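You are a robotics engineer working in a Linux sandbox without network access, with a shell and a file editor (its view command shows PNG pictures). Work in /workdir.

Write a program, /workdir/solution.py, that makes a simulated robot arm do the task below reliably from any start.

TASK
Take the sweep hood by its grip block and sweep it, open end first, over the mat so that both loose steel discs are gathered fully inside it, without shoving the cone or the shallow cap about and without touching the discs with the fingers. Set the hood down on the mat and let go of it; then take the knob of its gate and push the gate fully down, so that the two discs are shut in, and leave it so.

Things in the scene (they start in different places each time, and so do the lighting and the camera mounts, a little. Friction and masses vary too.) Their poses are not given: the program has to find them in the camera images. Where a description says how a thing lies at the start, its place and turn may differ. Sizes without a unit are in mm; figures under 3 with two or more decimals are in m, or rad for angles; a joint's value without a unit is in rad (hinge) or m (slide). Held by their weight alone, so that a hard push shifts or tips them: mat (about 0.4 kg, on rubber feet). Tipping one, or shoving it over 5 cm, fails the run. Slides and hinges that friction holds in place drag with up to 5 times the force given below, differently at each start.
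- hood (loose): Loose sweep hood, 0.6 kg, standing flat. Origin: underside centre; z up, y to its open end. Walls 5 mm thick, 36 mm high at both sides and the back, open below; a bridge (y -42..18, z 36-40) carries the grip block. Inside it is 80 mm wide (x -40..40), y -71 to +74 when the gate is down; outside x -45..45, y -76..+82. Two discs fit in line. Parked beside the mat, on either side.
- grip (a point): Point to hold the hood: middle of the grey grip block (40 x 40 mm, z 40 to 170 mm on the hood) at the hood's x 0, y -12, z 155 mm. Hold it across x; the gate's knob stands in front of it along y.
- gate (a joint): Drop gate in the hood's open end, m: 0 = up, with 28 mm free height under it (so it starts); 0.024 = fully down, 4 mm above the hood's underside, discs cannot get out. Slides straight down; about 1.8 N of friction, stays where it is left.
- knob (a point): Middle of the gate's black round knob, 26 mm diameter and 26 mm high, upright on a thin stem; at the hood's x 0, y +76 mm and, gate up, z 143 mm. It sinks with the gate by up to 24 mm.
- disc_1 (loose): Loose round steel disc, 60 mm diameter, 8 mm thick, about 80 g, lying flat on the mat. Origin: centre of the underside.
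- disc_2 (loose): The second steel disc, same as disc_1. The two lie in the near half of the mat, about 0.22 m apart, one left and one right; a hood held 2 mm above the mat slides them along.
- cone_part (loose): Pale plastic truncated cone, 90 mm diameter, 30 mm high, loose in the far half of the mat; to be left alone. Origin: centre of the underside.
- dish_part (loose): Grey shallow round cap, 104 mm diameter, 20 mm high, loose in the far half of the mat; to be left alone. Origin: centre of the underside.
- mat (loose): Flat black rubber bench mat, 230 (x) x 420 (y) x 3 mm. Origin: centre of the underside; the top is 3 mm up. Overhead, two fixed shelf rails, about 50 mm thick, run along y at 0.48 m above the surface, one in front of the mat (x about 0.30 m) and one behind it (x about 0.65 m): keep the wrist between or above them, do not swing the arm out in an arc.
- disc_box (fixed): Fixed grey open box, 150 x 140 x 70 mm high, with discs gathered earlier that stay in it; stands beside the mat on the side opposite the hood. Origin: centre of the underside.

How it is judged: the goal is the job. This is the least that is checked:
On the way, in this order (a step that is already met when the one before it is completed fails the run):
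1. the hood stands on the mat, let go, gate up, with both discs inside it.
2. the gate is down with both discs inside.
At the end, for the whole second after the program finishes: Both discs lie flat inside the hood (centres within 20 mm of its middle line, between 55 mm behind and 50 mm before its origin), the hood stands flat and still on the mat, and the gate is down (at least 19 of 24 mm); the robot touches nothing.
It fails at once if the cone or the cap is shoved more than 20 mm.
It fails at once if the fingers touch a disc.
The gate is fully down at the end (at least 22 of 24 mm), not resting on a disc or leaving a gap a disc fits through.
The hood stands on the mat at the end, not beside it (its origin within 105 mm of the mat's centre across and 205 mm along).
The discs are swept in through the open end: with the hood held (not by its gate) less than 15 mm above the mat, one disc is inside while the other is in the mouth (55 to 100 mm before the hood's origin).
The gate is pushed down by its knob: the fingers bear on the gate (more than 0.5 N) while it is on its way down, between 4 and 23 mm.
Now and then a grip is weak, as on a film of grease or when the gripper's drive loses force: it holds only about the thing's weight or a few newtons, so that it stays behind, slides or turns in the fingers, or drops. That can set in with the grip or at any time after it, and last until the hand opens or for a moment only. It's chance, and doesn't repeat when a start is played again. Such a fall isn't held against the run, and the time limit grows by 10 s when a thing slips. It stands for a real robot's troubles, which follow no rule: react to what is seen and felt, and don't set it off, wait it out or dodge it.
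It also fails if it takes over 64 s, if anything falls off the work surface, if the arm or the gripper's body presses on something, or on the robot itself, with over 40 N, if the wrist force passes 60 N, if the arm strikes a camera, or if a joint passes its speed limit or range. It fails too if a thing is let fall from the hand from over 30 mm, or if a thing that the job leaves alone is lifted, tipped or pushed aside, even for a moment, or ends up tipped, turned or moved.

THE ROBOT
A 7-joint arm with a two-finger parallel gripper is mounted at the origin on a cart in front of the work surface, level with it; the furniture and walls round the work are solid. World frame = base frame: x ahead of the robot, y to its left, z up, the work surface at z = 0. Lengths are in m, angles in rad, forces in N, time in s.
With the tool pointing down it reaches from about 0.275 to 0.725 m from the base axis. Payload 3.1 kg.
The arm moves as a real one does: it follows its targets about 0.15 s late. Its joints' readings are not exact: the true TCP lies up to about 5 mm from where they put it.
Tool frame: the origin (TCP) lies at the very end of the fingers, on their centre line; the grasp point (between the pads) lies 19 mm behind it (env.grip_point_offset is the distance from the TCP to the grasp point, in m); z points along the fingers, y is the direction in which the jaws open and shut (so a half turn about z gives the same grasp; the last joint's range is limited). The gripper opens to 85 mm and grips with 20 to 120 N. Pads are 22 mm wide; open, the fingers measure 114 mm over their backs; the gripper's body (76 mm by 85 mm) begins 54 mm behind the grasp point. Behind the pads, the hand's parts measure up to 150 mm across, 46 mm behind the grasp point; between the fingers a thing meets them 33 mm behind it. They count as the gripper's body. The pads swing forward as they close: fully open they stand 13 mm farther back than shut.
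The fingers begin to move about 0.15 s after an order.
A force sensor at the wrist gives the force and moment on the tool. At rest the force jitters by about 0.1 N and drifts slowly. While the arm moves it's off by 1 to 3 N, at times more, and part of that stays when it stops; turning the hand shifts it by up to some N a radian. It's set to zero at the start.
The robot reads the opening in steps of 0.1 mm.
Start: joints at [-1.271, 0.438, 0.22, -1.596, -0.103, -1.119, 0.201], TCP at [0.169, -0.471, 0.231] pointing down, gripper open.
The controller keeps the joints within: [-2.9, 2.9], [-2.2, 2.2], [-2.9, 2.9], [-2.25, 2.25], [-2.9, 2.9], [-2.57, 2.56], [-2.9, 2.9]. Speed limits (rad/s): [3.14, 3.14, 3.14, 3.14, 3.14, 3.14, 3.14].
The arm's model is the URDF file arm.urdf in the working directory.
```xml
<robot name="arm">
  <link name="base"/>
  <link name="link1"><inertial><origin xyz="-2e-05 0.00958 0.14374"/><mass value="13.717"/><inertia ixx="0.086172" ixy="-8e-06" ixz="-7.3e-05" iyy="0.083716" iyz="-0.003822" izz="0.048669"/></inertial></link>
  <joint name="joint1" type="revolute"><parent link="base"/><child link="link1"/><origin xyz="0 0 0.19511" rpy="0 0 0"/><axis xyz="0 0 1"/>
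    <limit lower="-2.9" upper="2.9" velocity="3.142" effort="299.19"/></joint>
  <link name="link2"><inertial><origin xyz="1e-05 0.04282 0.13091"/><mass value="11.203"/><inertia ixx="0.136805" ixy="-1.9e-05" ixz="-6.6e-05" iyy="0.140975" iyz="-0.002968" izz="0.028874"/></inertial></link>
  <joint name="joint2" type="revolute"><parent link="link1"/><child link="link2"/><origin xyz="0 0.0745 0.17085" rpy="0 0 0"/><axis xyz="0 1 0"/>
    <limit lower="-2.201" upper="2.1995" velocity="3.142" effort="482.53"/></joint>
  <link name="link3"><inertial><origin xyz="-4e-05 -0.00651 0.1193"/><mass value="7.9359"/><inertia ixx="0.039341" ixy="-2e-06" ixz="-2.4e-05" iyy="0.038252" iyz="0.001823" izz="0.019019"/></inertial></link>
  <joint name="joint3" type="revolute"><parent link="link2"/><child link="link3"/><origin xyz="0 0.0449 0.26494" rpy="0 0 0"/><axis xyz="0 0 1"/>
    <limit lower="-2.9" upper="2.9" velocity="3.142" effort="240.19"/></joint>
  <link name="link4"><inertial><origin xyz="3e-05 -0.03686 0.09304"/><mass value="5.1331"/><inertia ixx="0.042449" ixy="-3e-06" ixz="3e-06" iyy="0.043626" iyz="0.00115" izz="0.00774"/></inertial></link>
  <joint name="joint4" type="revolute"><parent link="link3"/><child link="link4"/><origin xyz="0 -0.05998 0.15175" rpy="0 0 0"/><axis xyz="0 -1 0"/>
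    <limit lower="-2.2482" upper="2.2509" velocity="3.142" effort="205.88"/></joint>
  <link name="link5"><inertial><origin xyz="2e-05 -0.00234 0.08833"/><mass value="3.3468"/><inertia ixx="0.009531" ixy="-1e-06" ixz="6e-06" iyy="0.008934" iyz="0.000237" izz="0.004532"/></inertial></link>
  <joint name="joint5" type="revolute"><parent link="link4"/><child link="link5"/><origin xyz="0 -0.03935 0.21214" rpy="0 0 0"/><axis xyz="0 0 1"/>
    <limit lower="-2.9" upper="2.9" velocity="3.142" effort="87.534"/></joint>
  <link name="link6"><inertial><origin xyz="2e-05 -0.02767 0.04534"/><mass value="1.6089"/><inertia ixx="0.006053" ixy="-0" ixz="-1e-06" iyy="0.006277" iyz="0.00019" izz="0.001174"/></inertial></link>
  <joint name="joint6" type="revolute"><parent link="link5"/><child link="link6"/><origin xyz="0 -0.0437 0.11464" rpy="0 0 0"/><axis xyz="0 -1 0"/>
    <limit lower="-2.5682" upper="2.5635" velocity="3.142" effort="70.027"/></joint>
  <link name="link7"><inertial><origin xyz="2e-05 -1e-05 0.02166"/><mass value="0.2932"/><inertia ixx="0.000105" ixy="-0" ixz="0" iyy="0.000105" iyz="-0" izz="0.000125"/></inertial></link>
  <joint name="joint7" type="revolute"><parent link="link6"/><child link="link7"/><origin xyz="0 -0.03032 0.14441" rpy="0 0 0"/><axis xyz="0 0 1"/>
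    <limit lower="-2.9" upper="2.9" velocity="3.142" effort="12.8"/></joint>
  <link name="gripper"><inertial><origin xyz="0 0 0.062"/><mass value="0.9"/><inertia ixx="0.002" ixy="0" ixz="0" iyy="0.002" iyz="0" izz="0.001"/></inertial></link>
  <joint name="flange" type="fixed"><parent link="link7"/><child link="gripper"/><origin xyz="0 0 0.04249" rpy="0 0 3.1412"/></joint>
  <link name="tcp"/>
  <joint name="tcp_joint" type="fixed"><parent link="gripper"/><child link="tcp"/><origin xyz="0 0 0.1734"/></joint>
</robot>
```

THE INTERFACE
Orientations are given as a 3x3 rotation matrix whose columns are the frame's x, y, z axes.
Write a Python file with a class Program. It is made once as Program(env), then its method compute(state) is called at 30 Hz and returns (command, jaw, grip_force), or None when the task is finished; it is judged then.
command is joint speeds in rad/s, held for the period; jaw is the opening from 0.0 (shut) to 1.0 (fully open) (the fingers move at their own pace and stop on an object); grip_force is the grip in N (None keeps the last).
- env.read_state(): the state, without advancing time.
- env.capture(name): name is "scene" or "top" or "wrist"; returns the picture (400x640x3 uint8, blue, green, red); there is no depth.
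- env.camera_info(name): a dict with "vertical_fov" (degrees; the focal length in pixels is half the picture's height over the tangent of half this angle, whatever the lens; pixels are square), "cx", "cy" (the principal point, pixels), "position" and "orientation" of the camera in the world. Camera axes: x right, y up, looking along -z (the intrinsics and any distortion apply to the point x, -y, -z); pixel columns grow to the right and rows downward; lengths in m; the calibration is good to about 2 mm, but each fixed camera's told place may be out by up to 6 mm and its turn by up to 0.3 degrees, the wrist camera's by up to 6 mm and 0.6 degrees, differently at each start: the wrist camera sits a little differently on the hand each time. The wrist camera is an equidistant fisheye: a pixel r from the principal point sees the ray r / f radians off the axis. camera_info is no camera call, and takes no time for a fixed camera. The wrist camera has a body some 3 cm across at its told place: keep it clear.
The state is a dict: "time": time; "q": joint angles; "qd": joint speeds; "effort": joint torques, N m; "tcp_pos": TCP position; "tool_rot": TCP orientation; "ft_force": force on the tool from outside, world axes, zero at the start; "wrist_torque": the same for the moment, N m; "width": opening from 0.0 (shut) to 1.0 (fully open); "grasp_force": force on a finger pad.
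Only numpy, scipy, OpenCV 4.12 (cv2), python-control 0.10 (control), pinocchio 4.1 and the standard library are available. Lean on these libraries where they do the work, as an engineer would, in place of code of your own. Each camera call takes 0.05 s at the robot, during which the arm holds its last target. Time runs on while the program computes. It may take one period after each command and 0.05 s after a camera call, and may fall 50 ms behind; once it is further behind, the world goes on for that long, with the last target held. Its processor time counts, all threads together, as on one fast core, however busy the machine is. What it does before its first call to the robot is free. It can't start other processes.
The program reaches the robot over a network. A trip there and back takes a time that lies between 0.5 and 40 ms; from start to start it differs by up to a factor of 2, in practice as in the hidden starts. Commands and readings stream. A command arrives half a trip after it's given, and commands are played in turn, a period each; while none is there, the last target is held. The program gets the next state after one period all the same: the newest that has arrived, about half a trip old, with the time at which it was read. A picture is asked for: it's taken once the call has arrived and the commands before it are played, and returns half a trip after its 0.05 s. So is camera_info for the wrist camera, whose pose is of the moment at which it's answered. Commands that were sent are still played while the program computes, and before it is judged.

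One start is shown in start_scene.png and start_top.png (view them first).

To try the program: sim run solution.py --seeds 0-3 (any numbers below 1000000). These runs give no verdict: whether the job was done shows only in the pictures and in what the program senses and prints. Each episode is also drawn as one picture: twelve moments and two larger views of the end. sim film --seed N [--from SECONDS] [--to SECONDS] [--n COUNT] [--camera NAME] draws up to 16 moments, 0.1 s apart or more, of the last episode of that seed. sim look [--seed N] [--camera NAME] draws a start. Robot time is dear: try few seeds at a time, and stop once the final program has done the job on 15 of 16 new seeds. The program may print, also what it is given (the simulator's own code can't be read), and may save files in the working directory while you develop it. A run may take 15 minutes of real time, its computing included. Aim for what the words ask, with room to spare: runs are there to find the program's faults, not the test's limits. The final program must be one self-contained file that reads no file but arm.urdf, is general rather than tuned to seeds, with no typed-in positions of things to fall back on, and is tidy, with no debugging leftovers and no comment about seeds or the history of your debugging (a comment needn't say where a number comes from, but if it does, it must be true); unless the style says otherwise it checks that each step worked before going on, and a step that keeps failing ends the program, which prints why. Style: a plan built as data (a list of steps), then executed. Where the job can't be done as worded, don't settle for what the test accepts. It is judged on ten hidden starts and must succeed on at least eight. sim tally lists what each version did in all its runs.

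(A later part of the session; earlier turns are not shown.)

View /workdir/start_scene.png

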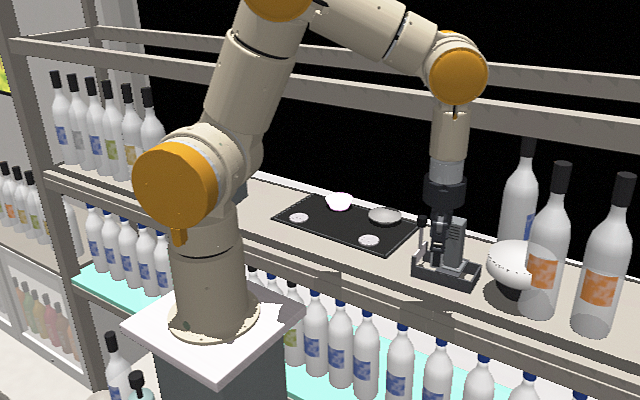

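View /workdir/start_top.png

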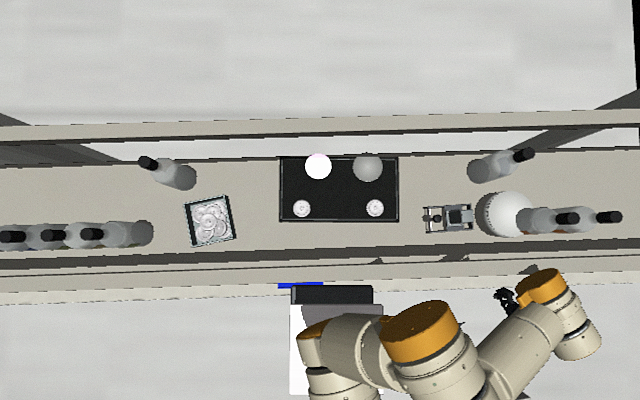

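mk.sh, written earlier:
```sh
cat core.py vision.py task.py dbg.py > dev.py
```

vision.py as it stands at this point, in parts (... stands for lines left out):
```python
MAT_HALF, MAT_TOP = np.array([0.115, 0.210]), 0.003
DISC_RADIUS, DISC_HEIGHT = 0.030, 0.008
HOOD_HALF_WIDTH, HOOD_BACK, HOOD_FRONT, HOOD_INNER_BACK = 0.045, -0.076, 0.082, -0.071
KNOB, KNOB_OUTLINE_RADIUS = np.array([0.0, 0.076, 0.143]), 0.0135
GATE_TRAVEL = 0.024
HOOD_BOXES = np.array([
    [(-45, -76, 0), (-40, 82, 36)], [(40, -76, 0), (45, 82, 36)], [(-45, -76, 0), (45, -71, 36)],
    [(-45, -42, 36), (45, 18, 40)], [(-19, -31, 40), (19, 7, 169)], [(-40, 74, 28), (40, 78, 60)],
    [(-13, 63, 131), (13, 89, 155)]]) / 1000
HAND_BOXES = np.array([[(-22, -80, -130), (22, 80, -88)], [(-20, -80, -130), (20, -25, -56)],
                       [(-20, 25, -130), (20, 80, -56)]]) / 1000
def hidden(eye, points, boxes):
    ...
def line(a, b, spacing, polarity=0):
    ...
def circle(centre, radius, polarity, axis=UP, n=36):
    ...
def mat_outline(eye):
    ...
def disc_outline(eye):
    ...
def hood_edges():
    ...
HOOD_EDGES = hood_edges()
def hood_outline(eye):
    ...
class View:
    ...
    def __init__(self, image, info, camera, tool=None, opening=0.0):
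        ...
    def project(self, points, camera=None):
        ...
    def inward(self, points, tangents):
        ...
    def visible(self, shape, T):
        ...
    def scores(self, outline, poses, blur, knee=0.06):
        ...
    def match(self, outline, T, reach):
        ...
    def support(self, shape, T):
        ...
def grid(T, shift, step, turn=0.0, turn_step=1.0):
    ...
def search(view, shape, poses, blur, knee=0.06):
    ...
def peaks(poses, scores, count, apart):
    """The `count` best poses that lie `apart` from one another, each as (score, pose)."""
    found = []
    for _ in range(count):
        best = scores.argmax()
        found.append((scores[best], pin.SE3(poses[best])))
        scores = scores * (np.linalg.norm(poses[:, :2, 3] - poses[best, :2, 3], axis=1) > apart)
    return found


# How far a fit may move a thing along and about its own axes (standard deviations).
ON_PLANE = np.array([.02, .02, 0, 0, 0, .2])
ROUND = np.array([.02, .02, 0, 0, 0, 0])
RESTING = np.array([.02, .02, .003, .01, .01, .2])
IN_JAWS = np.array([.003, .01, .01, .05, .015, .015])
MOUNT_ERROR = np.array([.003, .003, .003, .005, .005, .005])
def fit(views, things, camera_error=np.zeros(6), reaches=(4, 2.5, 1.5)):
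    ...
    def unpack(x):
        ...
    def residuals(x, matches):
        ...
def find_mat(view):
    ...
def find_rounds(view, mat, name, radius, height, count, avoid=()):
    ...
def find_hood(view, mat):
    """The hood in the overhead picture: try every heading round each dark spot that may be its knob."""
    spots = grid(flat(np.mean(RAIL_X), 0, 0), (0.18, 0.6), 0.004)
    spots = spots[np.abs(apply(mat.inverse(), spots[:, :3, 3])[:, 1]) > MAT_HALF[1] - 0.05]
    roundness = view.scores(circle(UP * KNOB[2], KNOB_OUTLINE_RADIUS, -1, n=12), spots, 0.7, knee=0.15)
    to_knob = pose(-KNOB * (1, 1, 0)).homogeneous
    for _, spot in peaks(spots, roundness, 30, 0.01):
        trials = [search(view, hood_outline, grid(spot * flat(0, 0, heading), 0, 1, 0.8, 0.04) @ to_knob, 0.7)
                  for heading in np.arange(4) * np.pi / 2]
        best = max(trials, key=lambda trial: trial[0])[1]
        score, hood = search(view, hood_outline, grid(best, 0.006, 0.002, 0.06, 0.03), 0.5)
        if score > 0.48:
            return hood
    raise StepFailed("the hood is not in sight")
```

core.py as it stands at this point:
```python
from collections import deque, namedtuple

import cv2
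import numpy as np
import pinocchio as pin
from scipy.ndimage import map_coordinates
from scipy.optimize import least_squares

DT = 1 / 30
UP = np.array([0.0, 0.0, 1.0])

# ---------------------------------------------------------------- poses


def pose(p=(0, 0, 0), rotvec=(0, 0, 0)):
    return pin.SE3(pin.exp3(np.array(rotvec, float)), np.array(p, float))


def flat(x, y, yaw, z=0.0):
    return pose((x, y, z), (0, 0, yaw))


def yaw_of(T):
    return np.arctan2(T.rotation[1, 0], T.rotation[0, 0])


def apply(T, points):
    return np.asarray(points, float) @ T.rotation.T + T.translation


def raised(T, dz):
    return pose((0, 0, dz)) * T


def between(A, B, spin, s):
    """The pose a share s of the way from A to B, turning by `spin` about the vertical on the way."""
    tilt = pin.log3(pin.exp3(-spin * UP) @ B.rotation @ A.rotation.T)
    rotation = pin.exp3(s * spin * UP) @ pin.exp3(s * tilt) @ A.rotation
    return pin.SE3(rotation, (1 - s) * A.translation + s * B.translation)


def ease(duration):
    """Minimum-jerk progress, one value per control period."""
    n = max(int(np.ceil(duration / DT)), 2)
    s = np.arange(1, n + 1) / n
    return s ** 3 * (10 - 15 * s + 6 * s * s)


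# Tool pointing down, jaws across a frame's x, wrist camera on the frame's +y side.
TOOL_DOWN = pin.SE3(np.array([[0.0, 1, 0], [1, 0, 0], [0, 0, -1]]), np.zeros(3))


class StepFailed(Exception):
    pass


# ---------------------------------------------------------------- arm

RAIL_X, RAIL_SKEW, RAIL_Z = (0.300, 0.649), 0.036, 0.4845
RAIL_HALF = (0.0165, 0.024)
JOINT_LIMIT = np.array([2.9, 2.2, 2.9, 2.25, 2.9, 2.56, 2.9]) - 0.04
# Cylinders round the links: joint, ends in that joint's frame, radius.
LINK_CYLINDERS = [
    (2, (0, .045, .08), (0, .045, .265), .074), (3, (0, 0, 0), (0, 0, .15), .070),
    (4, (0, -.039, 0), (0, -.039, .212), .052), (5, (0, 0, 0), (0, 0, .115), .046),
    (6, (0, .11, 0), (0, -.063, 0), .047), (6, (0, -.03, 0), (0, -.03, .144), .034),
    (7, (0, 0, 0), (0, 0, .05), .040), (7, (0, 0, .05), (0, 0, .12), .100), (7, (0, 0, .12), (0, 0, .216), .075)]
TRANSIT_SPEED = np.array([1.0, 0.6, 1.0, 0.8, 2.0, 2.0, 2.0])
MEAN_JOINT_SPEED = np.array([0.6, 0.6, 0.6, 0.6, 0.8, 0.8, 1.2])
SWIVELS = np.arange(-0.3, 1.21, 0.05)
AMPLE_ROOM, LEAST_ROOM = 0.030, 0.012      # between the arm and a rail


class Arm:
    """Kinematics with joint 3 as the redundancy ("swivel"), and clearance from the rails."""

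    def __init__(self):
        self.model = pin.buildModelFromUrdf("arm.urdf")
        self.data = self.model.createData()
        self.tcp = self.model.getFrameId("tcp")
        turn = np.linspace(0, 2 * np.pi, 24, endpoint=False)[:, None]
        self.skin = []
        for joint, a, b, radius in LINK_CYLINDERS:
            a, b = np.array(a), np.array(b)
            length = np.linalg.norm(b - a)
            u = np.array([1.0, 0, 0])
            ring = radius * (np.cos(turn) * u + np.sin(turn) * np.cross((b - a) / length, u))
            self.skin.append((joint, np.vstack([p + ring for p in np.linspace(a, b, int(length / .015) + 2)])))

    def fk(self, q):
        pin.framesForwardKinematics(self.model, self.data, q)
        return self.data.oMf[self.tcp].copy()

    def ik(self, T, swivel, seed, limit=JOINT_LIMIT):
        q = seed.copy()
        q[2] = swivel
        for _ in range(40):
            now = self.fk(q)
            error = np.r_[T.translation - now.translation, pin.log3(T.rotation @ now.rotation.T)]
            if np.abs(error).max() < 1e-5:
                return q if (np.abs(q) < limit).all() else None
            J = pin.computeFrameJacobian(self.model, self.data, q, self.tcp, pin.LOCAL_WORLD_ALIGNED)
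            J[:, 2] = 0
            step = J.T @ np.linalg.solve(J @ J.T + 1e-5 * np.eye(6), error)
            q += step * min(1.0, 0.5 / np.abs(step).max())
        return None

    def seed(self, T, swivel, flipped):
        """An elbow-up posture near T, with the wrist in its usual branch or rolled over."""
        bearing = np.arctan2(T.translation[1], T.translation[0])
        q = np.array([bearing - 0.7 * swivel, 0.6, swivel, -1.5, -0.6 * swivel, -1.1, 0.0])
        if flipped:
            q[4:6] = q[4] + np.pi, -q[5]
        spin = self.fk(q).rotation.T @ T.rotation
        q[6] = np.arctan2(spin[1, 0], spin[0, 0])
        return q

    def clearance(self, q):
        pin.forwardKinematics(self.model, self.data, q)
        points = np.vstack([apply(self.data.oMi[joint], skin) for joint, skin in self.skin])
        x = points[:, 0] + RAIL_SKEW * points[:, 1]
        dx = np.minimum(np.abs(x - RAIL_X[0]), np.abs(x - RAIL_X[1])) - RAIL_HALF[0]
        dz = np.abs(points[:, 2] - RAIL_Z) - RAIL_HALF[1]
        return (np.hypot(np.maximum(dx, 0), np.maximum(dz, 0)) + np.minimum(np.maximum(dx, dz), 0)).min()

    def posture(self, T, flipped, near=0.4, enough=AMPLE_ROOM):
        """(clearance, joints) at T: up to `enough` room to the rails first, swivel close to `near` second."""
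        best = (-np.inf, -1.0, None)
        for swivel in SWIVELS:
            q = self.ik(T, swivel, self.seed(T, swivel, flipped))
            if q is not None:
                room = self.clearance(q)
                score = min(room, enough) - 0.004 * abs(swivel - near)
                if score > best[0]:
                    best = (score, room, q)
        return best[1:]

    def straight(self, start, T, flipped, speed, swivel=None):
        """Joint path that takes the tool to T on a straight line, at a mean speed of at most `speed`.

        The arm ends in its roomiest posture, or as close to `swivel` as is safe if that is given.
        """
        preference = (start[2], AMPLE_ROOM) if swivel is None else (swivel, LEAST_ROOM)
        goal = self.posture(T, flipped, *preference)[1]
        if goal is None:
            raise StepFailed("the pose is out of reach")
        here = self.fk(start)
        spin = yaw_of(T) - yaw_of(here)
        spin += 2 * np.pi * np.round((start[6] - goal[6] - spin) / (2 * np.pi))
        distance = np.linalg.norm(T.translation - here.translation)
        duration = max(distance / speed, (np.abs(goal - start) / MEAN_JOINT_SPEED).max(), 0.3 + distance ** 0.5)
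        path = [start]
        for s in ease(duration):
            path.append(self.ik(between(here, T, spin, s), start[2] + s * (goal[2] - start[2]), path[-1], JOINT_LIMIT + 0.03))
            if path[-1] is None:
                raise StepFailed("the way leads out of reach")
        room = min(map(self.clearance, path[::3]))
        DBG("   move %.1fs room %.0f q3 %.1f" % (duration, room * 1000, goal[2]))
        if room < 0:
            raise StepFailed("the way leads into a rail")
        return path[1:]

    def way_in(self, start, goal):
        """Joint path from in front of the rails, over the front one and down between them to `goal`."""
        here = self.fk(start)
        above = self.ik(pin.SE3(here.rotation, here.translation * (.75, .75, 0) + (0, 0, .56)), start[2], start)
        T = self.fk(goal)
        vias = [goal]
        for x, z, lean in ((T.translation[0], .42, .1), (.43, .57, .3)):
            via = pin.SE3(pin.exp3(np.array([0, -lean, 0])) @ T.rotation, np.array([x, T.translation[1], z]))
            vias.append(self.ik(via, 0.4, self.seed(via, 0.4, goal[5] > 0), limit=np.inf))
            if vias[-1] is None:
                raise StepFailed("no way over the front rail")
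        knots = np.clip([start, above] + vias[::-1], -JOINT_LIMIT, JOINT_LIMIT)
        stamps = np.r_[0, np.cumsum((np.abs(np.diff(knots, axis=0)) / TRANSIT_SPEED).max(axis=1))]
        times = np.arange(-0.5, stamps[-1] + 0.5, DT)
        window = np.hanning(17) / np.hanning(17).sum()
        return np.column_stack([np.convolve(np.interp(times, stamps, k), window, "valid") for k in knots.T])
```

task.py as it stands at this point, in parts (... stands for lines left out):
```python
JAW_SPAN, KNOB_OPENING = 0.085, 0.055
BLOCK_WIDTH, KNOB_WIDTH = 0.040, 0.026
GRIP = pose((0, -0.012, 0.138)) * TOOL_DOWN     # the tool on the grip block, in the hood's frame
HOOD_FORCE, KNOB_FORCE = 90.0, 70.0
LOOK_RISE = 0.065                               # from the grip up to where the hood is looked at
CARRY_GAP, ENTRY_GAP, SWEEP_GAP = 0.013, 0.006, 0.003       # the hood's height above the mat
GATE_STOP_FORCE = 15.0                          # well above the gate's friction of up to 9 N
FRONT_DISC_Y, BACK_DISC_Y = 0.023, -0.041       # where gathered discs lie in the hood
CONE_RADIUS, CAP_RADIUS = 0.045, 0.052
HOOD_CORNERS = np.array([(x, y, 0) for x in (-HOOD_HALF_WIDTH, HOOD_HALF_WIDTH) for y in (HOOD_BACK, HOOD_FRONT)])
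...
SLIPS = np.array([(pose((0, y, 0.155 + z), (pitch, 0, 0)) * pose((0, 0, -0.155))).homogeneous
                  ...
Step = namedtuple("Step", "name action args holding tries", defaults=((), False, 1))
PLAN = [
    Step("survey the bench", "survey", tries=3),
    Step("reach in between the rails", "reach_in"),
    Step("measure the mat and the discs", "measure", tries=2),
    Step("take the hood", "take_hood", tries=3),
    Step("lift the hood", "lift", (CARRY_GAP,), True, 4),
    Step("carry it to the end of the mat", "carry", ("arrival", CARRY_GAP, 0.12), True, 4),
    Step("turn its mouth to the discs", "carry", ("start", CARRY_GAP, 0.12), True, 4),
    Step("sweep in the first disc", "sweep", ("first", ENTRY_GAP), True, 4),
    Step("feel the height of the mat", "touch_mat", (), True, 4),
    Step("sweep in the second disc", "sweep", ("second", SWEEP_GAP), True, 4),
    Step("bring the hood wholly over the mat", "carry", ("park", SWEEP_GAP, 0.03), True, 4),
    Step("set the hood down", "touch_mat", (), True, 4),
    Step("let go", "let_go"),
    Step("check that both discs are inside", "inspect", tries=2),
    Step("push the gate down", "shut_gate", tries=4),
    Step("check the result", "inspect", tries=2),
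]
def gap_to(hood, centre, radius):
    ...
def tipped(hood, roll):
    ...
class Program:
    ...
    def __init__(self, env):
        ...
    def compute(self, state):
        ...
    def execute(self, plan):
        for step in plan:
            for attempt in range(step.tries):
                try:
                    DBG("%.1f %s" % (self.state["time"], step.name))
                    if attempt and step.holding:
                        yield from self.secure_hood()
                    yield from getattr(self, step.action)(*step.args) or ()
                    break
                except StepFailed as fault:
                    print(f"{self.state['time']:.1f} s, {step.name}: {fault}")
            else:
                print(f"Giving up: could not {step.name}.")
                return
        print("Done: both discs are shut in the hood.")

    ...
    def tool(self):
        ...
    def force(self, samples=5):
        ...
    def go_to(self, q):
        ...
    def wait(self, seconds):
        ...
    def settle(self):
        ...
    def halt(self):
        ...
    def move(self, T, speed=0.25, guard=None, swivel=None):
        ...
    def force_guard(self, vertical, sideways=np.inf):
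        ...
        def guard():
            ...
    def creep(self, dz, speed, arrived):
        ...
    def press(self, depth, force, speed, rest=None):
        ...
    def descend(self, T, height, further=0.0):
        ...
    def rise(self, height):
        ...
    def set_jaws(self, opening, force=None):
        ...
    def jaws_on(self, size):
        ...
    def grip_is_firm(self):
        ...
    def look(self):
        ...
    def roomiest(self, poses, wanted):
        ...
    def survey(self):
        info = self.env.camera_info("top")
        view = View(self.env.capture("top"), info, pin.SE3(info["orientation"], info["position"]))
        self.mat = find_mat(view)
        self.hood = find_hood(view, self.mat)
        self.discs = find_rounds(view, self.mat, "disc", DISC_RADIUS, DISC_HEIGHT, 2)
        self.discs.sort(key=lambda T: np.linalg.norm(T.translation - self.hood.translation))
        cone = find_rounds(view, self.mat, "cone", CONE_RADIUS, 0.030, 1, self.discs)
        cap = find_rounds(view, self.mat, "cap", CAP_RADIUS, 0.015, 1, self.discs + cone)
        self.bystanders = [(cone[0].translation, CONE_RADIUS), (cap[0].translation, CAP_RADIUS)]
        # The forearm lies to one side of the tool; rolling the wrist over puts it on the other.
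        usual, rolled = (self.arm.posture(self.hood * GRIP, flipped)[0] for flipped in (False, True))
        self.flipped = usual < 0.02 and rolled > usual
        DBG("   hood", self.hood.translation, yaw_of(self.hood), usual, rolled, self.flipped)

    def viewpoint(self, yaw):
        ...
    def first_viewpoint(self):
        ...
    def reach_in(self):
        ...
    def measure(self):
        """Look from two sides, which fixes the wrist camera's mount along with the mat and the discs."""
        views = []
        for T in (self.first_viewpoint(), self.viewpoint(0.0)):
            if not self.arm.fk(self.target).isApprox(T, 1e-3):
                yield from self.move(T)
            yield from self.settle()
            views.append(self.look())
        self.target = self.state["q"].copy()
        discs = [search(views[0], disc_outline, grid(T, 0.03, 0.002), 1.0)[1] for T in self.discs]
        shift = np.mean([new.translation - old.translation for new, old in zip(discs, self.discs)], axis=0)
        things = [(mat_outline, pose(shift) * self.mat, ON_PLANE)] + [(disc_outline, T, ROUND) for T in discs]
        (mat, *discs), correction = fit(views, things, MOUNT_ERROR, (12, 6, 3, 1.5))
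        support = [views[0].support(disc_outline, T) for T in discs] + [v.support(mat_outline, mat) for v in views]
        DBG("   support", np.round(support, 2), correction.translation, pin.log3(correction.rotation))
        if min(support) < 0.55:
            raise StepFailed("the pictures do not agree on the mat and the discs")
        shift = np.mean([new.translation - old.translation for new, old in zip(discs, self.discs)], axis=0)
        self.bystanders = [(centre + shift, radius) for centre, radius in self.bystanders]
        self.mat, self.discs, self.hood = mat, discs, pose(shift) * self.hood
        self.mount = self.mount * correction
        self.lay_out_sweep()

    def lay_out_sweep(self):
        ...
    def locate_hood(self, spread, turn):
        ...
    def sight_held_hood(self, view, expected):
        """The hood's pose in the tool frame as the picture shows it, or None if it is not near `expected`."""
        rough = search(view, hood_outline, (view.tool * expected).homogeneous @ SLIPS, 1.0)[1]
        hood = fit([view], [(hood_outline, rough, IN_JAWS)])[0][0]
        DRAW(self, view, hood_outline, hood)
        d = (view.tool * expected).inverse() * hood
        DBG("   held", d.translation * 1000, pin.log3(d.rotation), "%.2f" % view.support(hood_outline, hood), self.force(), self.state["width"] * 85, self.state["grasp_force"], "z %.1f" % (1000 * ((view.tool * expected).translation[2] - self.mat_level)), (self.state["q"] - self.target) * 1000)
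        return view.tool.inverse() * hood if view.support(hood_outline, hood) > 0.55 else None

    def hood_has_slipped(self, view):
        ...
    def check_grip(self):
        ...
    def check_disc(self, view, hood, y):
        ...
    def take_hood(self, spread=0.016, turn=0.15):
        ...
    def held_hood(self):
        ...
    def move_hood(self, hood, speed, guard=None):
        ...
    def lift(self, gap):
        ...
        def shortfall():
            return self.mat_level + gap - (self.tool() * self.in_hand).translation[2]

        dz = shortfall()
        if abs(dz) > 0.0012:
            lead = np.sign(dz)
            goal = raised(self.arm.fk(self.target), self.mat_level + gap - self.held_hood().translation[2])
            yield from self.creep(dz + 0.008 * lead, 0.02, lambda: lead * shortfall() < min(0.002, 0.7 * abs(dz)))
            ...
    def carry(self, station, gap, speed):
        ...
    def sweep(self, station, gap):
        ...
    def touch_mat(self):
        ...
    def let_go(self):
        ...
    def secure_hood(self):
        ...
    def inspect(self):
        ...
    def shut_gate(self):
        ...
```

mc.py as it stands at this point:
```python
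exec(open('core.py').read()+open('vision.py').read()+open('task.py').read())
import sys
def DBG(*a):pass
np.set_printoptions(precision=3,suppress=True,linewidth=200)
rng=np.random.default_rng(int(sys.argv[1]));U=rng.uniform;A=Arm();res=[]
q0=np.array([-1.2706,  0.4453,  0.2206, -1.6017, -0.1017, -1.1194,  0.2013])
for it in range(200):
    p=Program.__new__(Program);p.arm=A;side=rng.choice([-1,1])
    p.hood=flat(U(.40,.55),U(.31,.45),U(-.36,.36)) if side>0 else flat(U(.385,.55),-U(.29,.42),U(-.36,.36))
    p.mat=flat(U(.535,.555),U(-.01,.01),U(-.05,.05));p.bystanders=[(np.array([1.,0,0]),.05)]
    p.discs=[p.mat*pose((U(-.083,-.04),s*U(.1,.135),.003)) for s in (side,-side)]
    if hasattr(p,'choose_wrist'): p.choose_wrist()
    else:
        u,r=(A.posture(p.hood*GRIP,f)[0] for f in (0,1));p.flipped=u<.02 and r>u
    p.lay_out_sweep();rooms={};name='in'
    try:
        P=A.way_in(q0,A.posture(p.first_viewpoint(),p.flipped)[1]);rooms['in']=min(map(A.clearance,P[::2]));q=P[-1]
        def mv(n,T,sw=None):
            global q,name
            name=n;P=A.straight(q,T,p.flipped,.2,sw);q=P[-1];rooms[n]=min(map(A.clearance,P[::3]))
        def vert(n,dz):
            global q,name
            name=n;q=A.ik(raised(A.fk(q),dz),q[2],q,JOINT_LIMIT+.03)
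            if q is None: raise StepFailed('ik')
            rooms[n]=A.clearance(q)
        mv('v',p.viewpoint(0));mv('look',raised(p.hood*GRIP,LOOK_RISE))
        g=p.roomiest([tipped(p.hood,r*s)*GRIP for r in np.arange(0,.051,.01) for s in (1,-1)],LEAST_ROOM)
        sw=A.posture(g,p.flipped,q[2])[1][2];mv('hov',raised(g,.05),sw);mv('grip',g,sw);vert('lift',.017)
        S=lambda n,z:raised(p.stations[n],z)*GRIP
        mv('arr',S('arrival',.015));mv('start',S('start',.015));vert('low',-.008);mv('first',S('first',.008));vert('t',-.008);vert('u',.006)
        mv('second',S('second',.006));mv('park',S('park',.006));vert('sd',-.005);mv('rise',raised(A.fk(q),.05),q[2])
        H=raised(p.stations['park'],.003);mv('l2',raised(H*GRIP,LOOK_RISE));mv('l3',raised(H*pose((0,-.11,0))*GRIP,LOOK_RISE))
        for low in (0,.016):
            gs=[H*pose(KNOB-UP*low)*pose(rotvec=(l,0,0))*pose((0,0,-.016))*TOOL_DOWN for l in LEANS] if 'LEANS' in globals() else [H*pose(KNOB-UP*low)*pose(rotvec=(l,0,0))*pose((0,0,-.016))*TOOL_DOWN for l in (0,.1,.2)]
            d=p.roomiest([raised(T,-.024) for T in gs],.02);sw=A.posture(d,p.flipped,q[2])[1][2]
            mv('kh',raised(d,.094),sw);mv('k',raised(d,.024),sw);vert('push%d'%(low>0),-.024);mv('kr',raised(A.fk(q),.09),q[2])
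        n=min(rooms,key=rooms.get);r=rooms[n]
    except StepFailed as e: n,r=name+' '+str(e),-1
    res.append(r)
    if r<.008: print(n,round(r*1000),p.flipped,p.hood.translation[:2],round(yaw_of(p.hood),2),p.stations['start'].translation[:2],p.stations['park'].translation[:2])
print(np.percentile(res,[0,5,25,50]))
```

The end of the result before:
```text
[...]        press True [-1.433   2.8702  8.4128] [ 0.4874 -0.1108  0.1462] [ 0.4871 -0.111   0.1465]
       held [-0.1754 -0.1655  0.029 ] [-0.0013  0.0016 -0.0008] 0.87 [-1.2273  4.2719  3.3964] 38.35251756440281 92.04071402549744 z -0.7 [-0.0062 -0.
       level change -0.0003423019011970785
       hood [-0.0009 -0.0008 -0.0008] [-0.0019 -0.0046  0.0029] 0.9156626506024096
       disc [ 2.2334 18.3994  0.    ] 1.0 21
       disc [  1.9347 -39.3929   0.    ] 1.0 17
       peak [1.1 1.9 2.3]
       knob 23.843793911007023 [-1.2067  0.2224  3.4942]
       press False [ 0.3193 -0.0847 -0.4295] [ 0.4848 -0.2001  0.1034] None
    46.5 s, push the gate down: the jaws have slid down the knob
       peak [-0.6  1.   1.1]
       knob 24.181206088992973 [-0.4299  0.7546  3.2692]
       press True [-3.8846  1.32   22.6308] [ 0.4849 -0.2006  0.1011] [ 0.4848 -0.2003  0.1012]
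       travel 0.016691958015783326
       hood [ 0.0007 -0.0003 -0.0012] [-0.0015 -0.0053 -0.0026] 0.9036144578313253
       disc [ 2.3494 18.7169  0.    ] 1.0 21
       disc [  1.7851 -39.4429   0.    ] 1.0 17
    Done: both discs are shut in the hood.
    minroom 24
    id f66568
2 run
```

```bash
cd /workdir; python3 - <<'E'
s=open('vision.py').read()
a=s.index("    for _, spot in peaks(spots")
s=s[:a]+'''    found = []
    for _, spot in peaks(spots, roundness, 25, 0.01):
        trials = [search(view, hood_outline, grid(spot * flat(0, 0, heading), 0, 1, 0.8, 0.04) @ to_knob, 0.7)
                  for heading in np.arange(4) * np.pi / 2]
        rough = max(trials, key=itemgetter(0))[1]
        found.append(search(view, hood_outline, grid(rough, 0.006, 0.002, 0.06, 0.03), 0.5))
        if found[-1][0] > 0.5:
            break
    score, hood = max(found, key=itemgetter(0))
    if score < 0.4:
        raise StepFailed("the hood is not in sight")
    return hood
'''
open('vision.py','w').write(s)
s=open('core.py').read()
s=s.replace("from collections import deque, namedtuple\n",'''"""Sweep two discs into the hood, set it down on the mat and shut its gate.

The overhead camera finds things roughly and the wrist camera precisely, both by fitting outlines to edges.
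The job is the list PLAN. A step that fails its check is tried again, after a fresh grip if the hood has slipped.
"""
from collections import deque, namedtuple
from operator import itemgetter
''',1)
s=s.replace("            path.append(self.ik(between(here, T, spin, s), start[2] + s * (goal[2] - start[2]), path[-1], JOINT_LIMIT + 0.03))","            path.append(self.ik(between(here, T, spin, s), start[2] + s * (goal[2] - start[2]), path[-1]))")
s=s.replace("JOINT_LIMIT = np.array([2.9, 2.2, 2.9, 2.25, 2.9, 2.56, 2.9]) - 0.04","JOINT_RANGE = np.array([2.9, 2.2, 2.9, 2.25, 2.9, 2.56, 2.9])\nPATH_LIMIT, GOAL_LIMIT = JOINT_RANGE - 0.01, JOINT_RANGE - 0.04")
s=s.replace("limit=JOINT_LIMIT):","limit=PATH_LIMIT):").replace("self.seed(T, swivel, flipped))","self.seed(T, swivel, flipped), GOAL_LIMIT)").replace("-JOINT_LIMIT, JOINT_LIMIT","-GOAL_LIMIT, GOAL_LIMIT")
s=s.replace('''        room = min(map(self.clearance, path[::3]))
        DBG("   move %.1fs room %.0f q3 %.1f" % (duration, room * 1000, goal[2]))
        if room < 0:''','''        DBG("   move %.1fs room %.0f q3 %.1f" % (duration, min(map(self.clearance, path[::3])) * 1000, goal[2]))
        if min(map(self.clearance, path[::3])) < 0:''')
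s=s.replace("RAIL_X, RAIL_SKEW, RAIL_Z =","# The fixed shelf rails: centre lines at x = RAIL_X - RAIL_SKEW * y, half sizes in x and z.\nRAIL_X, RAIL_SKEW, RAIL_Z =")
s=s.replace("        spin += 2","        # Turn the way round that the last joint's range allows.\n        spin += 2")
open('core.py','w').write(s)
s=open('task.py').read()
s=s.replace(", JOINT_LIMIT + 0.03)",")").replace("(*step.args) or ()","(*step.args)")
s=s.replace("        self.flipped = usual < 0.02 and rolled > usual\n","        self.flipped = usual < 0.02 and rolled > usual\n        yield\n")
s=s.replace("if min(support) < 0.55","if min(support) < 0.45")
s=s.replace("            yield from self.creep(dz + 0.008 * lead, 0.02, lambda","            speed = np.clip(abs(dz) / 0.4, 0.012, 0.025)\n            yield from self.creep(dz + 0.008 * lead, speed, lambda")
s=s.replace('''        d = (view.tool * expected).inverse() * hood
''','''        DBG_D = (view.tool * expected).inverse() * hood
''').replace("d.translation * 1000, pin.log3(d.rotation)","DBG_D.translation * 1000, pin.log3(DBG_D.rotation)")
open('task.py','w').write(s)
E
sed -i 's/JOINT_LIMIT+.03/PATH_LIMIT/' mc.py
cat >> mk.sh <<'E'
cat core.py vision.py task.py | grep -vE '^\s*(DBG|DBG_D|TICK|END|PEAK|SHOT|DRAW)[( ]' > solution.py
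E
sh mk.sh; python3 -m pyflakes solution.py; awk 'length>120{print FILENAME": "FNR}' solution.py; sed -n '/the job$/,$p' solution.py; OMP_NUM_THREADS=1 python3 mc.py 5
```

```text
# ---------------------------------------------------------------- the job

JAW_SPAN, KNOB_OPENING = 0.085, 0.055
BLOCK_WIDTH, KNOB_WIDTH = 0.040, 0.026
GRIP = pose((0, -0.012, 0.138)) * TOOL_DOWN     # the tool on the grip block, in the hood's frame
HOOD_FORCE, KNOB_FORCE = 90.0, 70.0
LOOK_RISE = 0.065                               # from the grip up to where the hood is looked at
CARRY_GAP, ENTRY_GAP, SWEEP_GAP = 0.013, 0.006, 0.003       # the hood's height above the mat
GATE_STOP_FORCE = 15.0                          # well above the gate's friction of up to 9 N
FRONT_DISC_Y, BACK_DISC_Y = 0.023, -0.041       # where gathered discs lie in the hood
CONE_RADIUS, CAP_RADIUS = 0.045, 0.052
HOOD_CORNERS = np.array([(x, y, 0) for x in (-HOOD_HALF_WIDTH, HOOD_HALF_WIDTH) for y in (HOOD_BACK, HOOD_FRONT)])
# Ways the hood can sit in the jaws: slid along the pads and pitched about them.
SLIPS = np.array([(pose((0, y, 0.155 + z), (pitch, 0, 0)) * pose((0, 0, -0.155))).homogeneous
                  for z in np.linspace(-0.015, 0.006, 15) for y in np.linspace(-0.003, 0.003, 5)
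                  for pitch in np.linspace(-0.036, 0.036, 7)])

Step = namedtuple("Step", "name action args holding tries", defaults=((), False, 1))

PLAN = [
    Step("survey the bench", "survey", tries=3),
    Step("reach in between the rails", "reach_in"),
    Step("measure the mat and the discs", "measure", tries=2),
    Step("take the hood", "take_hood", tries=3),
    Step("lift the hood", "lift", (CARRY_GAP,), True, 4),
    Step("carry it to the end of the mat", "carry", ("arrival", CARRY_GAP, 0.12), True, 4),
    Step("turn its mouth to the discs", "carry", ("start", CARRY_GAP, 0.12), True, 4),
    Step("sweep in the first disc", "sweep", ("first", ENTRY_GAP), True, 4),
    Step("feel the height of the mat", "touch_mat", (), True, 4),
    Step("sweep in the second disc", "sweep", ("second", SWEEP_GAP), True, 4),
    Step("bring the hood wholly over the mat", "carry", ("park", SWEEP_GAP, 0.03), True, 4),
    Step("set the hood down", "touch_mat", (), True, 4),
    Step("let go", "let_go"),
    Step("check that both discs are inside", "inspect", tries=2),
    Step("push the gate down", "shut_gate", tries=4),
    Step("check the result", "inspect", tries=2),
]


def gap_to(hood, centre, radius):
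    """Distance from the hood's footprint to a round thing."""
    p = hood.actInv(centre)[:2]
    return np.linalg.norm(p - np.clip(p, HOOD_CORNERS[0, :2], HOOD_CORNERS[-1, :2])) - radius


def tipped(hood, roll):
    """The hood rolled onto the lower edge of one side wall."""
    edge = pose((np.copysign(HOOD_HALF_WIDTH, roll), 0, 0))
    return hood * edge * pose(rotvec=(0, roll, 0)) * edge.inverse()


class Program:
    """Runs PLAN. Each action is a generator that yields once per control period."""

    def __init__(self, env):
        self.env, self.arm = env, Arm()
        self.state = env.read_state()
        self.target = self.state["q"].copy()
        self.velocity = np.zeros(7)
        self.jaw, self.grip_force = 1.0, HOOD_FORCE
        self.forces = deque([self.state["ft_force"]], maxlen=5)
        self.wrist_info = env.camera_info("wrist")
        self.mount = self.tool().inverse() * pin.SE3(self.wrist_info["orientation"], self.wrist_info["position"])
        self.flipped = False        # whether the wrist works rolled over
        self.mat = self.hood = None
        self.discs, self.bystanders, self.stations = [], [], {}
        self.mat_level = MAT_TOP    # the hood's height, by the arm's readings, when it stands on the mat
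        self.in_hand = None         # the hood in the tool frame while it is held
        self.sight_bias = None      # from the hood as fitted in the hand to the hood as it is
        self.lifted = False
        self.gate_pushed = False
        self.gate_due = GATE_TRAVEL - 0.002     # how far the gate must still go, at the least
        self.script = self.execute(PLAN)

    def compute(self, state):
        self.state = state
        self.forces.append(state["ft_force"])
        self.velocity = np.zeros(7)
        try:
            next(self.script)
        except StopIteration:
            return None
        return self.velocity, self.jaw, self.grip_force

    def execute(self, plan):
        for step in plan:
            for attempt in range(step.tries):
                try:
                    if attempt and step.holding:
                        yield from self.secure_hood()
                    yield from getattr(self, step.action)(*step.args)
                    break
                except StepFailed as fault:
                    print(f"{self.state['time']:.1f} s, {step.name}: {fault}")
            else:
                print(f"Giving up: could not {step.name}.")
                return
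        print("Done: both discs are shut in the hood.")

    # ------------------------------------------------------------ motion and sensing

    def tool(self):
        return self.arm.fk(self.state["q"])

    def force(self, samples=5):
        return np.mean(list(self.forces)[-samples:], axis=0)

    def go_to(self, q):
        self.velocity, self.target = (q - self.target) / DT, q.copy()
        yield

    def wait(self, seconds):
        for _ in range(round(seconds / DT)):
            yield

    def settle(self):
        """Wait for the arm to catch up with its target."""
        yield from self.wait(0.25)
        for _ in range(12):
            if np.abs(self.state["qd"]).max() < 0.012:
                return
            yield

    def halt(self):
        """Stop where the arm is rather than where its target has got to."""
        there, here = self.target, self.state["q"] + 0.05 * self.state["qd"]
        for q in np.linspace(there, here, 2 + int(np.abs(here - there).max() / (1.5 * DT)))[1:]:
            yield from self.go_to(q)
        yield from self.settle()

    def move(self, T, speed=0.25, guard=None, swivel=None):
        """Straight move of the tool; `guard` names what has gone wrong, if anything, to break it off."""
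        for q in self.arm.straight(self.target, T, self.flipped, speed, swivel):
            yield from self.go_to(q)
            fault = guard and guard()
            if fault:
                yield from self.halt()
                raise StepFailed(fault)

    def force_guard(self, vertical, sideways=np.inf):
        rest = self.force()

        def guard():
            change = self.force(3) - rest
            if abs(change[2]) > vertical or np.hypot(*change[:2]) > sideways:
                return f"unexpected force of {np.round(change, 1)} N"
            if self.in_hand is not None and not self.grip_is_firm():
                return "the grip has given way"

        return guard

    def creep(self, dz, speed, arrived):
        """Go up or down by as much as `dz` until `arrived()`; tells whether that came about."""
        start = self.arm.fk(self.target)
        for travel in np.arange(0, abs(dz) + 0.25 * speed, speed * DT):
            if arrived():
                return True
            T = raised(start, np.copysign(min(travel, abs(dz)), dz))
            q = self.arm.ik(T, self.target[2], self.target)
            if q is None:
                raise StepFailed("the way leads out of reach")
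            yield from self.go_to(q)
        return False

    def press(self, depth, force, speed, rest=None):
        """Go down until something pushes back with `force`; returns the tool's pose then, or None beyond `depth`."""
        rest = self.force() if rest is None else rest
        met = yield from self.creep(-depth, speed, lambda: self.force(1)[2] - rest[2] > force)
        contact = self.tool() if met else None
        if met:
            # Brake: the arm lags its target and would otherwise press on.
            yield from self.go_to(2 * self.state["q"] - self.target)
            yield from self.wait(0.07)
        yield from self.halt()
        return contact

    def descend(self, T, height, further=0.0):
        """Go to `height` above a tool pose, then straight down to it in a posture that allows going `further`."""
        q = self.arm.posture(raised(T, -further), self.flipped, self.target[2])[1]
        if q is None:
            raise StepFailed("the pose is out of reach")
        yield from self.move(raised(T, height), swivel=q[2])
        yield from self.move(T, 0.08, self.force_guard(10.0), q[2])
        yield from self.settle()

    def rise(self, height):
        yield from self.move(raised(self.arm.fk(self.target), height), swivel=self.target[2])

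    def set_jaws(self, opening, force=None):
        """Move the jaws and wait until they stand still."""
        self.jaw, self.grip_force = opening / JAW_SPAN, force or self.grip_force
        yield from self.wait(0.3)
        widths = deque(maxlen=5)
        for _ in range(45):
            widths.append(self.state["width"] * JAW_SPAN)
            if len(widths) == 5 and np.ptp(widths) < 3e-4:
                return
            yield

    def jaws_on(self, size):
        return abs(self.state["width"] * JAW_SPAN - size) < 0.005

    def grip_is_firm(self):
        return self.jaws_on(BLOCK_WIDTH) and self.state["grasp_force"] > 0.7 * HOOD_FORCE

    def look(self):
        image = self.env.capture("wrist")
        self.state = self.env.read_state()
        tool = self.tool()
        return View(image, self.wrist_info, tool * self.mount, tool, self.state["width"] * JAW_SPAN)

    def roomiest(self, poses, wanted):
        """The first of the tool poses that leaves `wanted` room to the rails, or else the one that leaves most."""
        rooms = []
        for T in poses:
            rooms.append(self.arm.posture(T, self.flipped)[0])
            if rooms[-1] >= wanted:
                break
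        return poses[np.argmax(rooms)]

    # ------------------------------------------------------------ finding things

    def survey(self):
        info = self.env.camera_info("top")
        view = View(self.env.capture("top"), info, pin.SE3(info["orientation"], info["position"]))
        self.mat = find_mat(view)
        self.hood = find_hood(view, self.mat)
        self.discs = find_rounds(view, self.mat, "disc", DISC_RADIUS, DISC_HEIGHT, 2)
        self.discs.sort(key=lambda T: np.linalg.norm(T.translation - self.hood.translation))
        cone = find_rounds(view, self.mat, "cone", CONE_RADIUS, 0.030, 1, self.discs)
        cap = find_rounds(view, self.mat, "cap", CAP_RADIUS, 0.015, 1, self.discs + cone)
        self.bystanders = [(cone[0].translation, CONE_RADIUS), (cap[0].translation, CAP_RADIUS)]
        # The forearm lies to one side of the tool; rolling the wrist over puts it on the other.
        usual, rolled = (self.arm.posture(self.hood * GRIP, flipped)[0] for flipped in (False, True))
        self.flipped = usual < 0.02 and rolled > usual
        yield

    def viewpoint(self, yaw):
        """A tool pose midway between the rails from which the whole mat shows."""
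        return flat(np.mean(RAIL_X), self.mat.translation[1] + 0.08, yaw, 0.25) * TOOL_DOWN

    def first_viewpoint(self):
        return self.viewpoint(np.pi / 2 if self.flipped else -np.pi / 2)

    def reach_in(self):
        goal = self.arm.posture(self.first_viewpoint(), self.flipped)[1]
        if goal is None:
            raise StepFailed("the mat is out of reach")
        for q in self.arm.way_in(self.target, goal):
            yield from self.go_to(q)

    def measure(self):
        """Look from two sides, which fixes the wrist camera's mount along with the mat and the discs."""
        views = []
        for T in (self.first_viewpoint(), self.viewpoint(0.0)):
            if not self.arm.fk(self.target).isApprox(T, 1e-3):
                yield from self.move(T)
            yield from self.settle()
            views.append(self.look())
        self.target = self.state["q"].copy()
        discs = [search(views[0], disc_outline, grid(T, 0.03, 0.002), 1.0)[1] for T in self.discs]
        shift = np.mean([new.translation - old.translation for new, old in zip(discs, self.discs)], axis=0)
        things = [(mat_outline, pose(shift) * self.mat, ON_PLANE)] + [(disc_outline, T, ROUND) for T in discs]
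        (mat, *discs), correction = fit(views, things, MOUNT_ERROR, (12, 6, 3, 1.5))
        support = [views[0].support(disc_outline, T) for T in discs] + [v.support(mat_outline, mat) for v in views]
        if min(support) < 0.45:
            raise StepFailed("the pictures do not agree on the mat and the discs")
        shift = np.mean([new.translation - old.translation for new, old in zip(discs, self.discs)], axis=0)
        self.bystanders = [(centre + shift, radius) for centre, radius in self.bystanders]
        self.mat, self.discs, self.hood = mat, discs, pose(shift) * self.hood
        self.mount = self.mount * correction
        self.lay_out_sweep()

    def lay_out_sweep(self):
        """The hood's stations along the line through the two discs, from the side on which it is parked."""
        first, second = (T.translation * (1, 1, 0) for T in self.discs)
        ahead = (second - first) / np.linalg.norm(second - first)
        heading = np.arctan2(-ahead[0], ahead[1])
        # The run-up to the first disc slants in from one side if the arm needs that to clear the rails.
        run_up = pose((0, -HOOD_FRONT - DISC_RADIUS - 0.028, 0))
        starts = [flat(*first[:2], heading + slant) * run_up for slant in (0, 0.1, -0.1, 0.2, -0.2, 0.3, -0.3)]
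        start = self.roomiest([raised(T, MAT_TOP) * GRIP for T in starts], 0.018) * GRIP.inverse()
        start = raised(start, -MAT_TOP)
        reverse = np.cos(heading - yaw_of(self.hood)) < 0
        # The second disc ends up three radii from the back wall, pushed on a little by the first.
        end = second - ahead * (HOOD_INNER_BACK + 3 * DISC_RADIUS - 0.003)
        margin = MAT_HALF[0] - HOOD_HALF_WIDTH - 0.008
        across, along, _ = self.mat.actInv(end)
        self.stations = {
            "arrival": start * flat(0, 0, np.pi * reverse),
            "start": start,
            "first": start * run_up.inverse() * pose((0, -FRONT_DISC_Y, 0)),
            "second": flat(*end[:2], heading),
            "park": self.mat * flat(np.clip(across, -margin, margin), along, 0 if ahead[1] > 0 else np.pi)}
        way = [flat(*p[:2], heading) for p in np.linspace(first, end, 8)] + list(self.stations.values())
        gap = min(gap_to(T, centre, radius) for T in way for centre, radius in self.bystanders)
        if gap < 0:
            raise StepFailed("the cone or the cap is in the way of the sweep")

    def locate_hood(self, spread, turn):
        """Look down on the standing hood and update its pose; returns the view."""
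        yield from self.move(raised(self.hood * GRIP, LOOK_RISE))
        yield from self.settle()
        view = self.look()
        rough = search(view, hood_outline, grid(self.hood, spread, 0.004, turn, 0.05), 2.5)[1]
        rough = search(view, hood_outline, grid(rough, 0.004, 0.001, 0.04, 0.02), 1.0)[1]
        hood = fit([view], [(hood_outline, rough, RESTING)])[0][0]
        if view.support(hood_outline, hood) < 0.55:
            raise StepFailed("the hood is not standing where it was expected")
        x, y, _ = apply(hood, GRIP.translation)
        self.hood = flat(x, y, yaw_of(hood), self.hood.translation[2]) * pose(-GRIP.translation * (1, 1, 0))
        return view

    def sight_held_hood(self, view, expected):
        """The hood's pose in the tool frame as the picture shows it, or None if it is not near `expected`."""
        rough = search(view, hood_outline, (view.tool * expected).homogeneous @ SLIPS, 1.0)[1]
        hood = fit([view], [(hood_outline, rough, IN_JAWS)])[0][0]
        return view.tool.inverse() * hood if view.support(hood_outline, hood) > 0.55 else None

    def hood_has_slipped(self, view):
        expected = self.in_hand * self.sight_bias.inverse()
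        seen = self.sight_held_hood(view, expected)
        if seen is None or not self.grip_is_firm():
            return True
        ends = HOOD_CORNERS * (0, 1, 0)
        moved = np.abs(apply(expected.inverse() * seen, ends) - ends).max(axis=0)
        return moved[1] > 0.004 or moved[2] > 0.0025

    def check_grip(self):
        yield from self.settle()
        view = self.look()
        if self.hood_has_slipped(view):
            raise StepFailed("the hood has slipped")
        return view

    def check_disc(self, view, hood, y):
        """Make sure that a disc lies in the hood, near `y` on its middle line."""
        view.blockers.append((hood, HOOD_BOXES))
        rough = search(view, disc_outline, grid(hood * pose((0, y, 0)), (0.012, 0.024), 0.002), 1.0)[1]
        disc = fit([view], [(disc_outline, rough, ROUND)], reaches=(3, 1.5))[0][0]
        support = view.support(disc_outline, disc)
        view.blockers.pop()
        aside, ahead, _ = hood.actInv(disc.translation)
        if support < 0.6 or abs(aside) > 0.015 or abs(ahead - y) > 0.018:
            raise StepFailed("a disc does not show inside the hood")

    # ------------------------------------------------------------ handling the hood

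    def take_hood(self, spread=0.016, turn=0.15):
        if self.jaw < 1:
            yield from self.let_go()
        yield from self.locate_hood(spread, turn)
        # Close to a rail the arm needs room: lean sideways, tipping the hood a little onto one edge.
        grips = [tipped(self.hood, side * roll) * GRIP for roll in np.arange(0, 0.051, 0.01) for side in (1, -1)]
        yield from self.descend(self.roomiest(grips, LEAST_ROOM), 0.05)
        yield from self.set_jaws(0.0, HOOD_FORCE)
        nominal = GRIP.inverse()
        seen = self.sight_held_hood(self.look(), nominal)
        if seen is None or not self.jaws_on(BLOCK_WIDTH):
            raise StepFailed("the jaws have not closed on the grip block")
        if not self.lifted:
            # Taken from the level bench the hood sits square in the jaws, whatever the fit says.
            square = nominal * pose((nominal.inverse() * seen).translation * (0, 1, 1))
            self.sight_bias = seen.inverse() * square
            self.mat_level = (self.hood * GRIP * square).translation[2] + MAT_TOP
        self.in_hand = seen * self.sight_bias

    def held_hood(self):
        return self.arm.fk(self.target) * self.in_hand

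    def move_hood(self, hood, speed, guard=None):
        yield from self.move(hood * self.in_hand.inverse(), speed, guard)

    def lift(self, gap):
        """Bring the hood to `gap` above the mat's level where it is.

        The joints stick for some millimetres on a small move, so the target leads on until the arm follows.
        """
        def shortfall():
            return self.mat_level + gap - (self.tool() * self.in_hand).translation[2]

        dz = shortfall()
        if abs(dz) > 0.0012:
            lead = np.sign(dz)
            goal = raised(self.arm.fk(self.target), self.mat_level + gap - self.held_hood().translation[2])
            speed = np.clip(abs(dz) / 0.4, 0.012, 0.025)
            yield from self.creep(dz + 0.008 * lead, speed, lambda: lead * shortfall() < min(0.002, 0.7 * abs(dz)))
            yield from self.go_to(self.arm.ik(goal, self.target[2], self.target, np.inf))
            yield from self.check_grip()
            self.lifted = True

    def carry(self, station, gap, speed):
        yield from self.lift(gap)
        hood, goal = self.held_hood(), raised(self.stations[station], self.mat_level + gap)
        turn = np.linalg.norm(pin.log3(hood.rotation.T @ goal.rotation))
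        if turn > 0.01 or np.linalg.norm(goal.translation - hood.translation) > 0.001:
            # Turning the hand shifts the sideways force reading.
            yield from self.move_hood(goal, speed, self.force_guard(4.0, 6.0 + 6.0 * turn))
            yield from self.check_grip()

    def sweep(self, station, gap):
        yield from self.lift(gap)
        hood, goal = self.held_hood(), raised(self.stations[station], self.mat_level + gap)
        aside, behind, _ = goal.actInv(hood.translation)
        if abs(aside) > 0.002 or np.linalg.norm(pin.log3(hood.rotation.T @ goal.rotation)) > 0.01:
            yield from self.move_hood(goal * pose((0, behind, 0)), 0.03)
            yield from self.settle()
        yield from self.move_hood(goal, 0.08, self.force_guard(4.0, 6.0))
        view = yield from self.check_grip()
        self.check_disc(view, raised(view.tool * self.in_hand, -gap), FRONT_DISC_Y)

    def touch_mat(self):
        contact = yield from self.press(self.held_hood().translation[2] - self.mat_level + 0.008, 2.5, 0.007)
        yield from self.check_grip()
        if contact is None:
            raise StepFailed("the hood has not met the mat")
        self.mat_level = (contact * self.in_hand).translation[2]

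    def let_go(self):
        if self.in_hand is not None:
            hood = self.tool() * self.in_hand
            on_mat = (np.abs(self.mat.actInv(hood.translation)[:2]) < MAT_HALF).all()
            self.hood = flat(*hood.translation[:2], yaw_of(hood), self.mat_level - (0 if on_mat else MAT_TOP))
        self.in_hand = None
        yield from self.set_jaws(JAW_SPAN)
        if self.state["width"] < 0.9:
            raise StepFailed("the jaws do not open")
        yield from self.rise(0.05)

    def secure_hood(self):
        """After a fault: if the hood has moved in the jaws, put it down and take it afresh."""
        if self.in_hand is not None:
            if not self.hood_has_slipped(self.look()):
                return
            if self.jaws_on(BLOCK_WIDTH):
                yield from self.press(self.held_hood().translation[2] - self.mat_level + MAT_TOP, 2.5, 0.009)
            yield from self.let_go()
        yield from self.take_hood((0.02, 0.06), 0.3)

    # ------------------------------------------------------------ the gate

    def inspect(self):
        view = yield from self.locate_hood(0.008, 0.05)
        self.check_disc(view, self.hood, FRONT_DISC_Y)
        yield from self.move(raised(self.hood * pose((0, -0.11, 0)) * GRIP, LOOK_RISE))
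        yield from self.settle()
        self.check_disc(self.look(), self.hood, BACK_DISC_Y)

    def shut_gate(self):
        # Once pushed, the knob may be anywhere in its travel: the pads then reach lower, to span all of it.
        knob = self.hood * pose(KNOB - UP * (0.016 if self.gate_pushed else 0))
        grips = [knob * pose(rotvec=(lean, 0, 0)) * pose((0, 0, -0.016)) * TOOL_DOWN for lean in (0, 0.1, 0.2)]
        down = self.roomiest([raised(T, -GATE_TRAVEL) for T in grips], 0.02)
        self.jaw = KNOB_OPENING / JAW_SPAN
        yield from self.descend(raised(down, GATE_TRAVEL), 0.07, GATE_TRAVEL)
        rest, top = self.force(), self.tool().translation[2]
        yield from self.set_jaws(0.0, KNOB_FORCE)
        fault = None
        if not self.jaws_on(KNOB_WIDTH):
            fault = "the jaws have not closed on the knob"
        else:
            self.gate_pushed = True
            stop = yield from self.press(GATE_TRAVEL + 0.006, GATE_STOP_FORCE, 0.009, rest)
            if stop is None:
                self.gate_due, fault = 0.0, "the jaws have slid down the knob"
            else:
                self.gate_due -= max(top - stop.translation[2], 0.0)
                if self.gate_due > 0:
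                    fault = "the gate has jammed before its stop"
        yield from self.set_jaws(KNOB_OPENING)
        yield from self.rise(0.09)
        self.jaw = 1.0
        if fault:
            raise StepFailed(fault)
[0.009 0.013 0.019 0.022]
```

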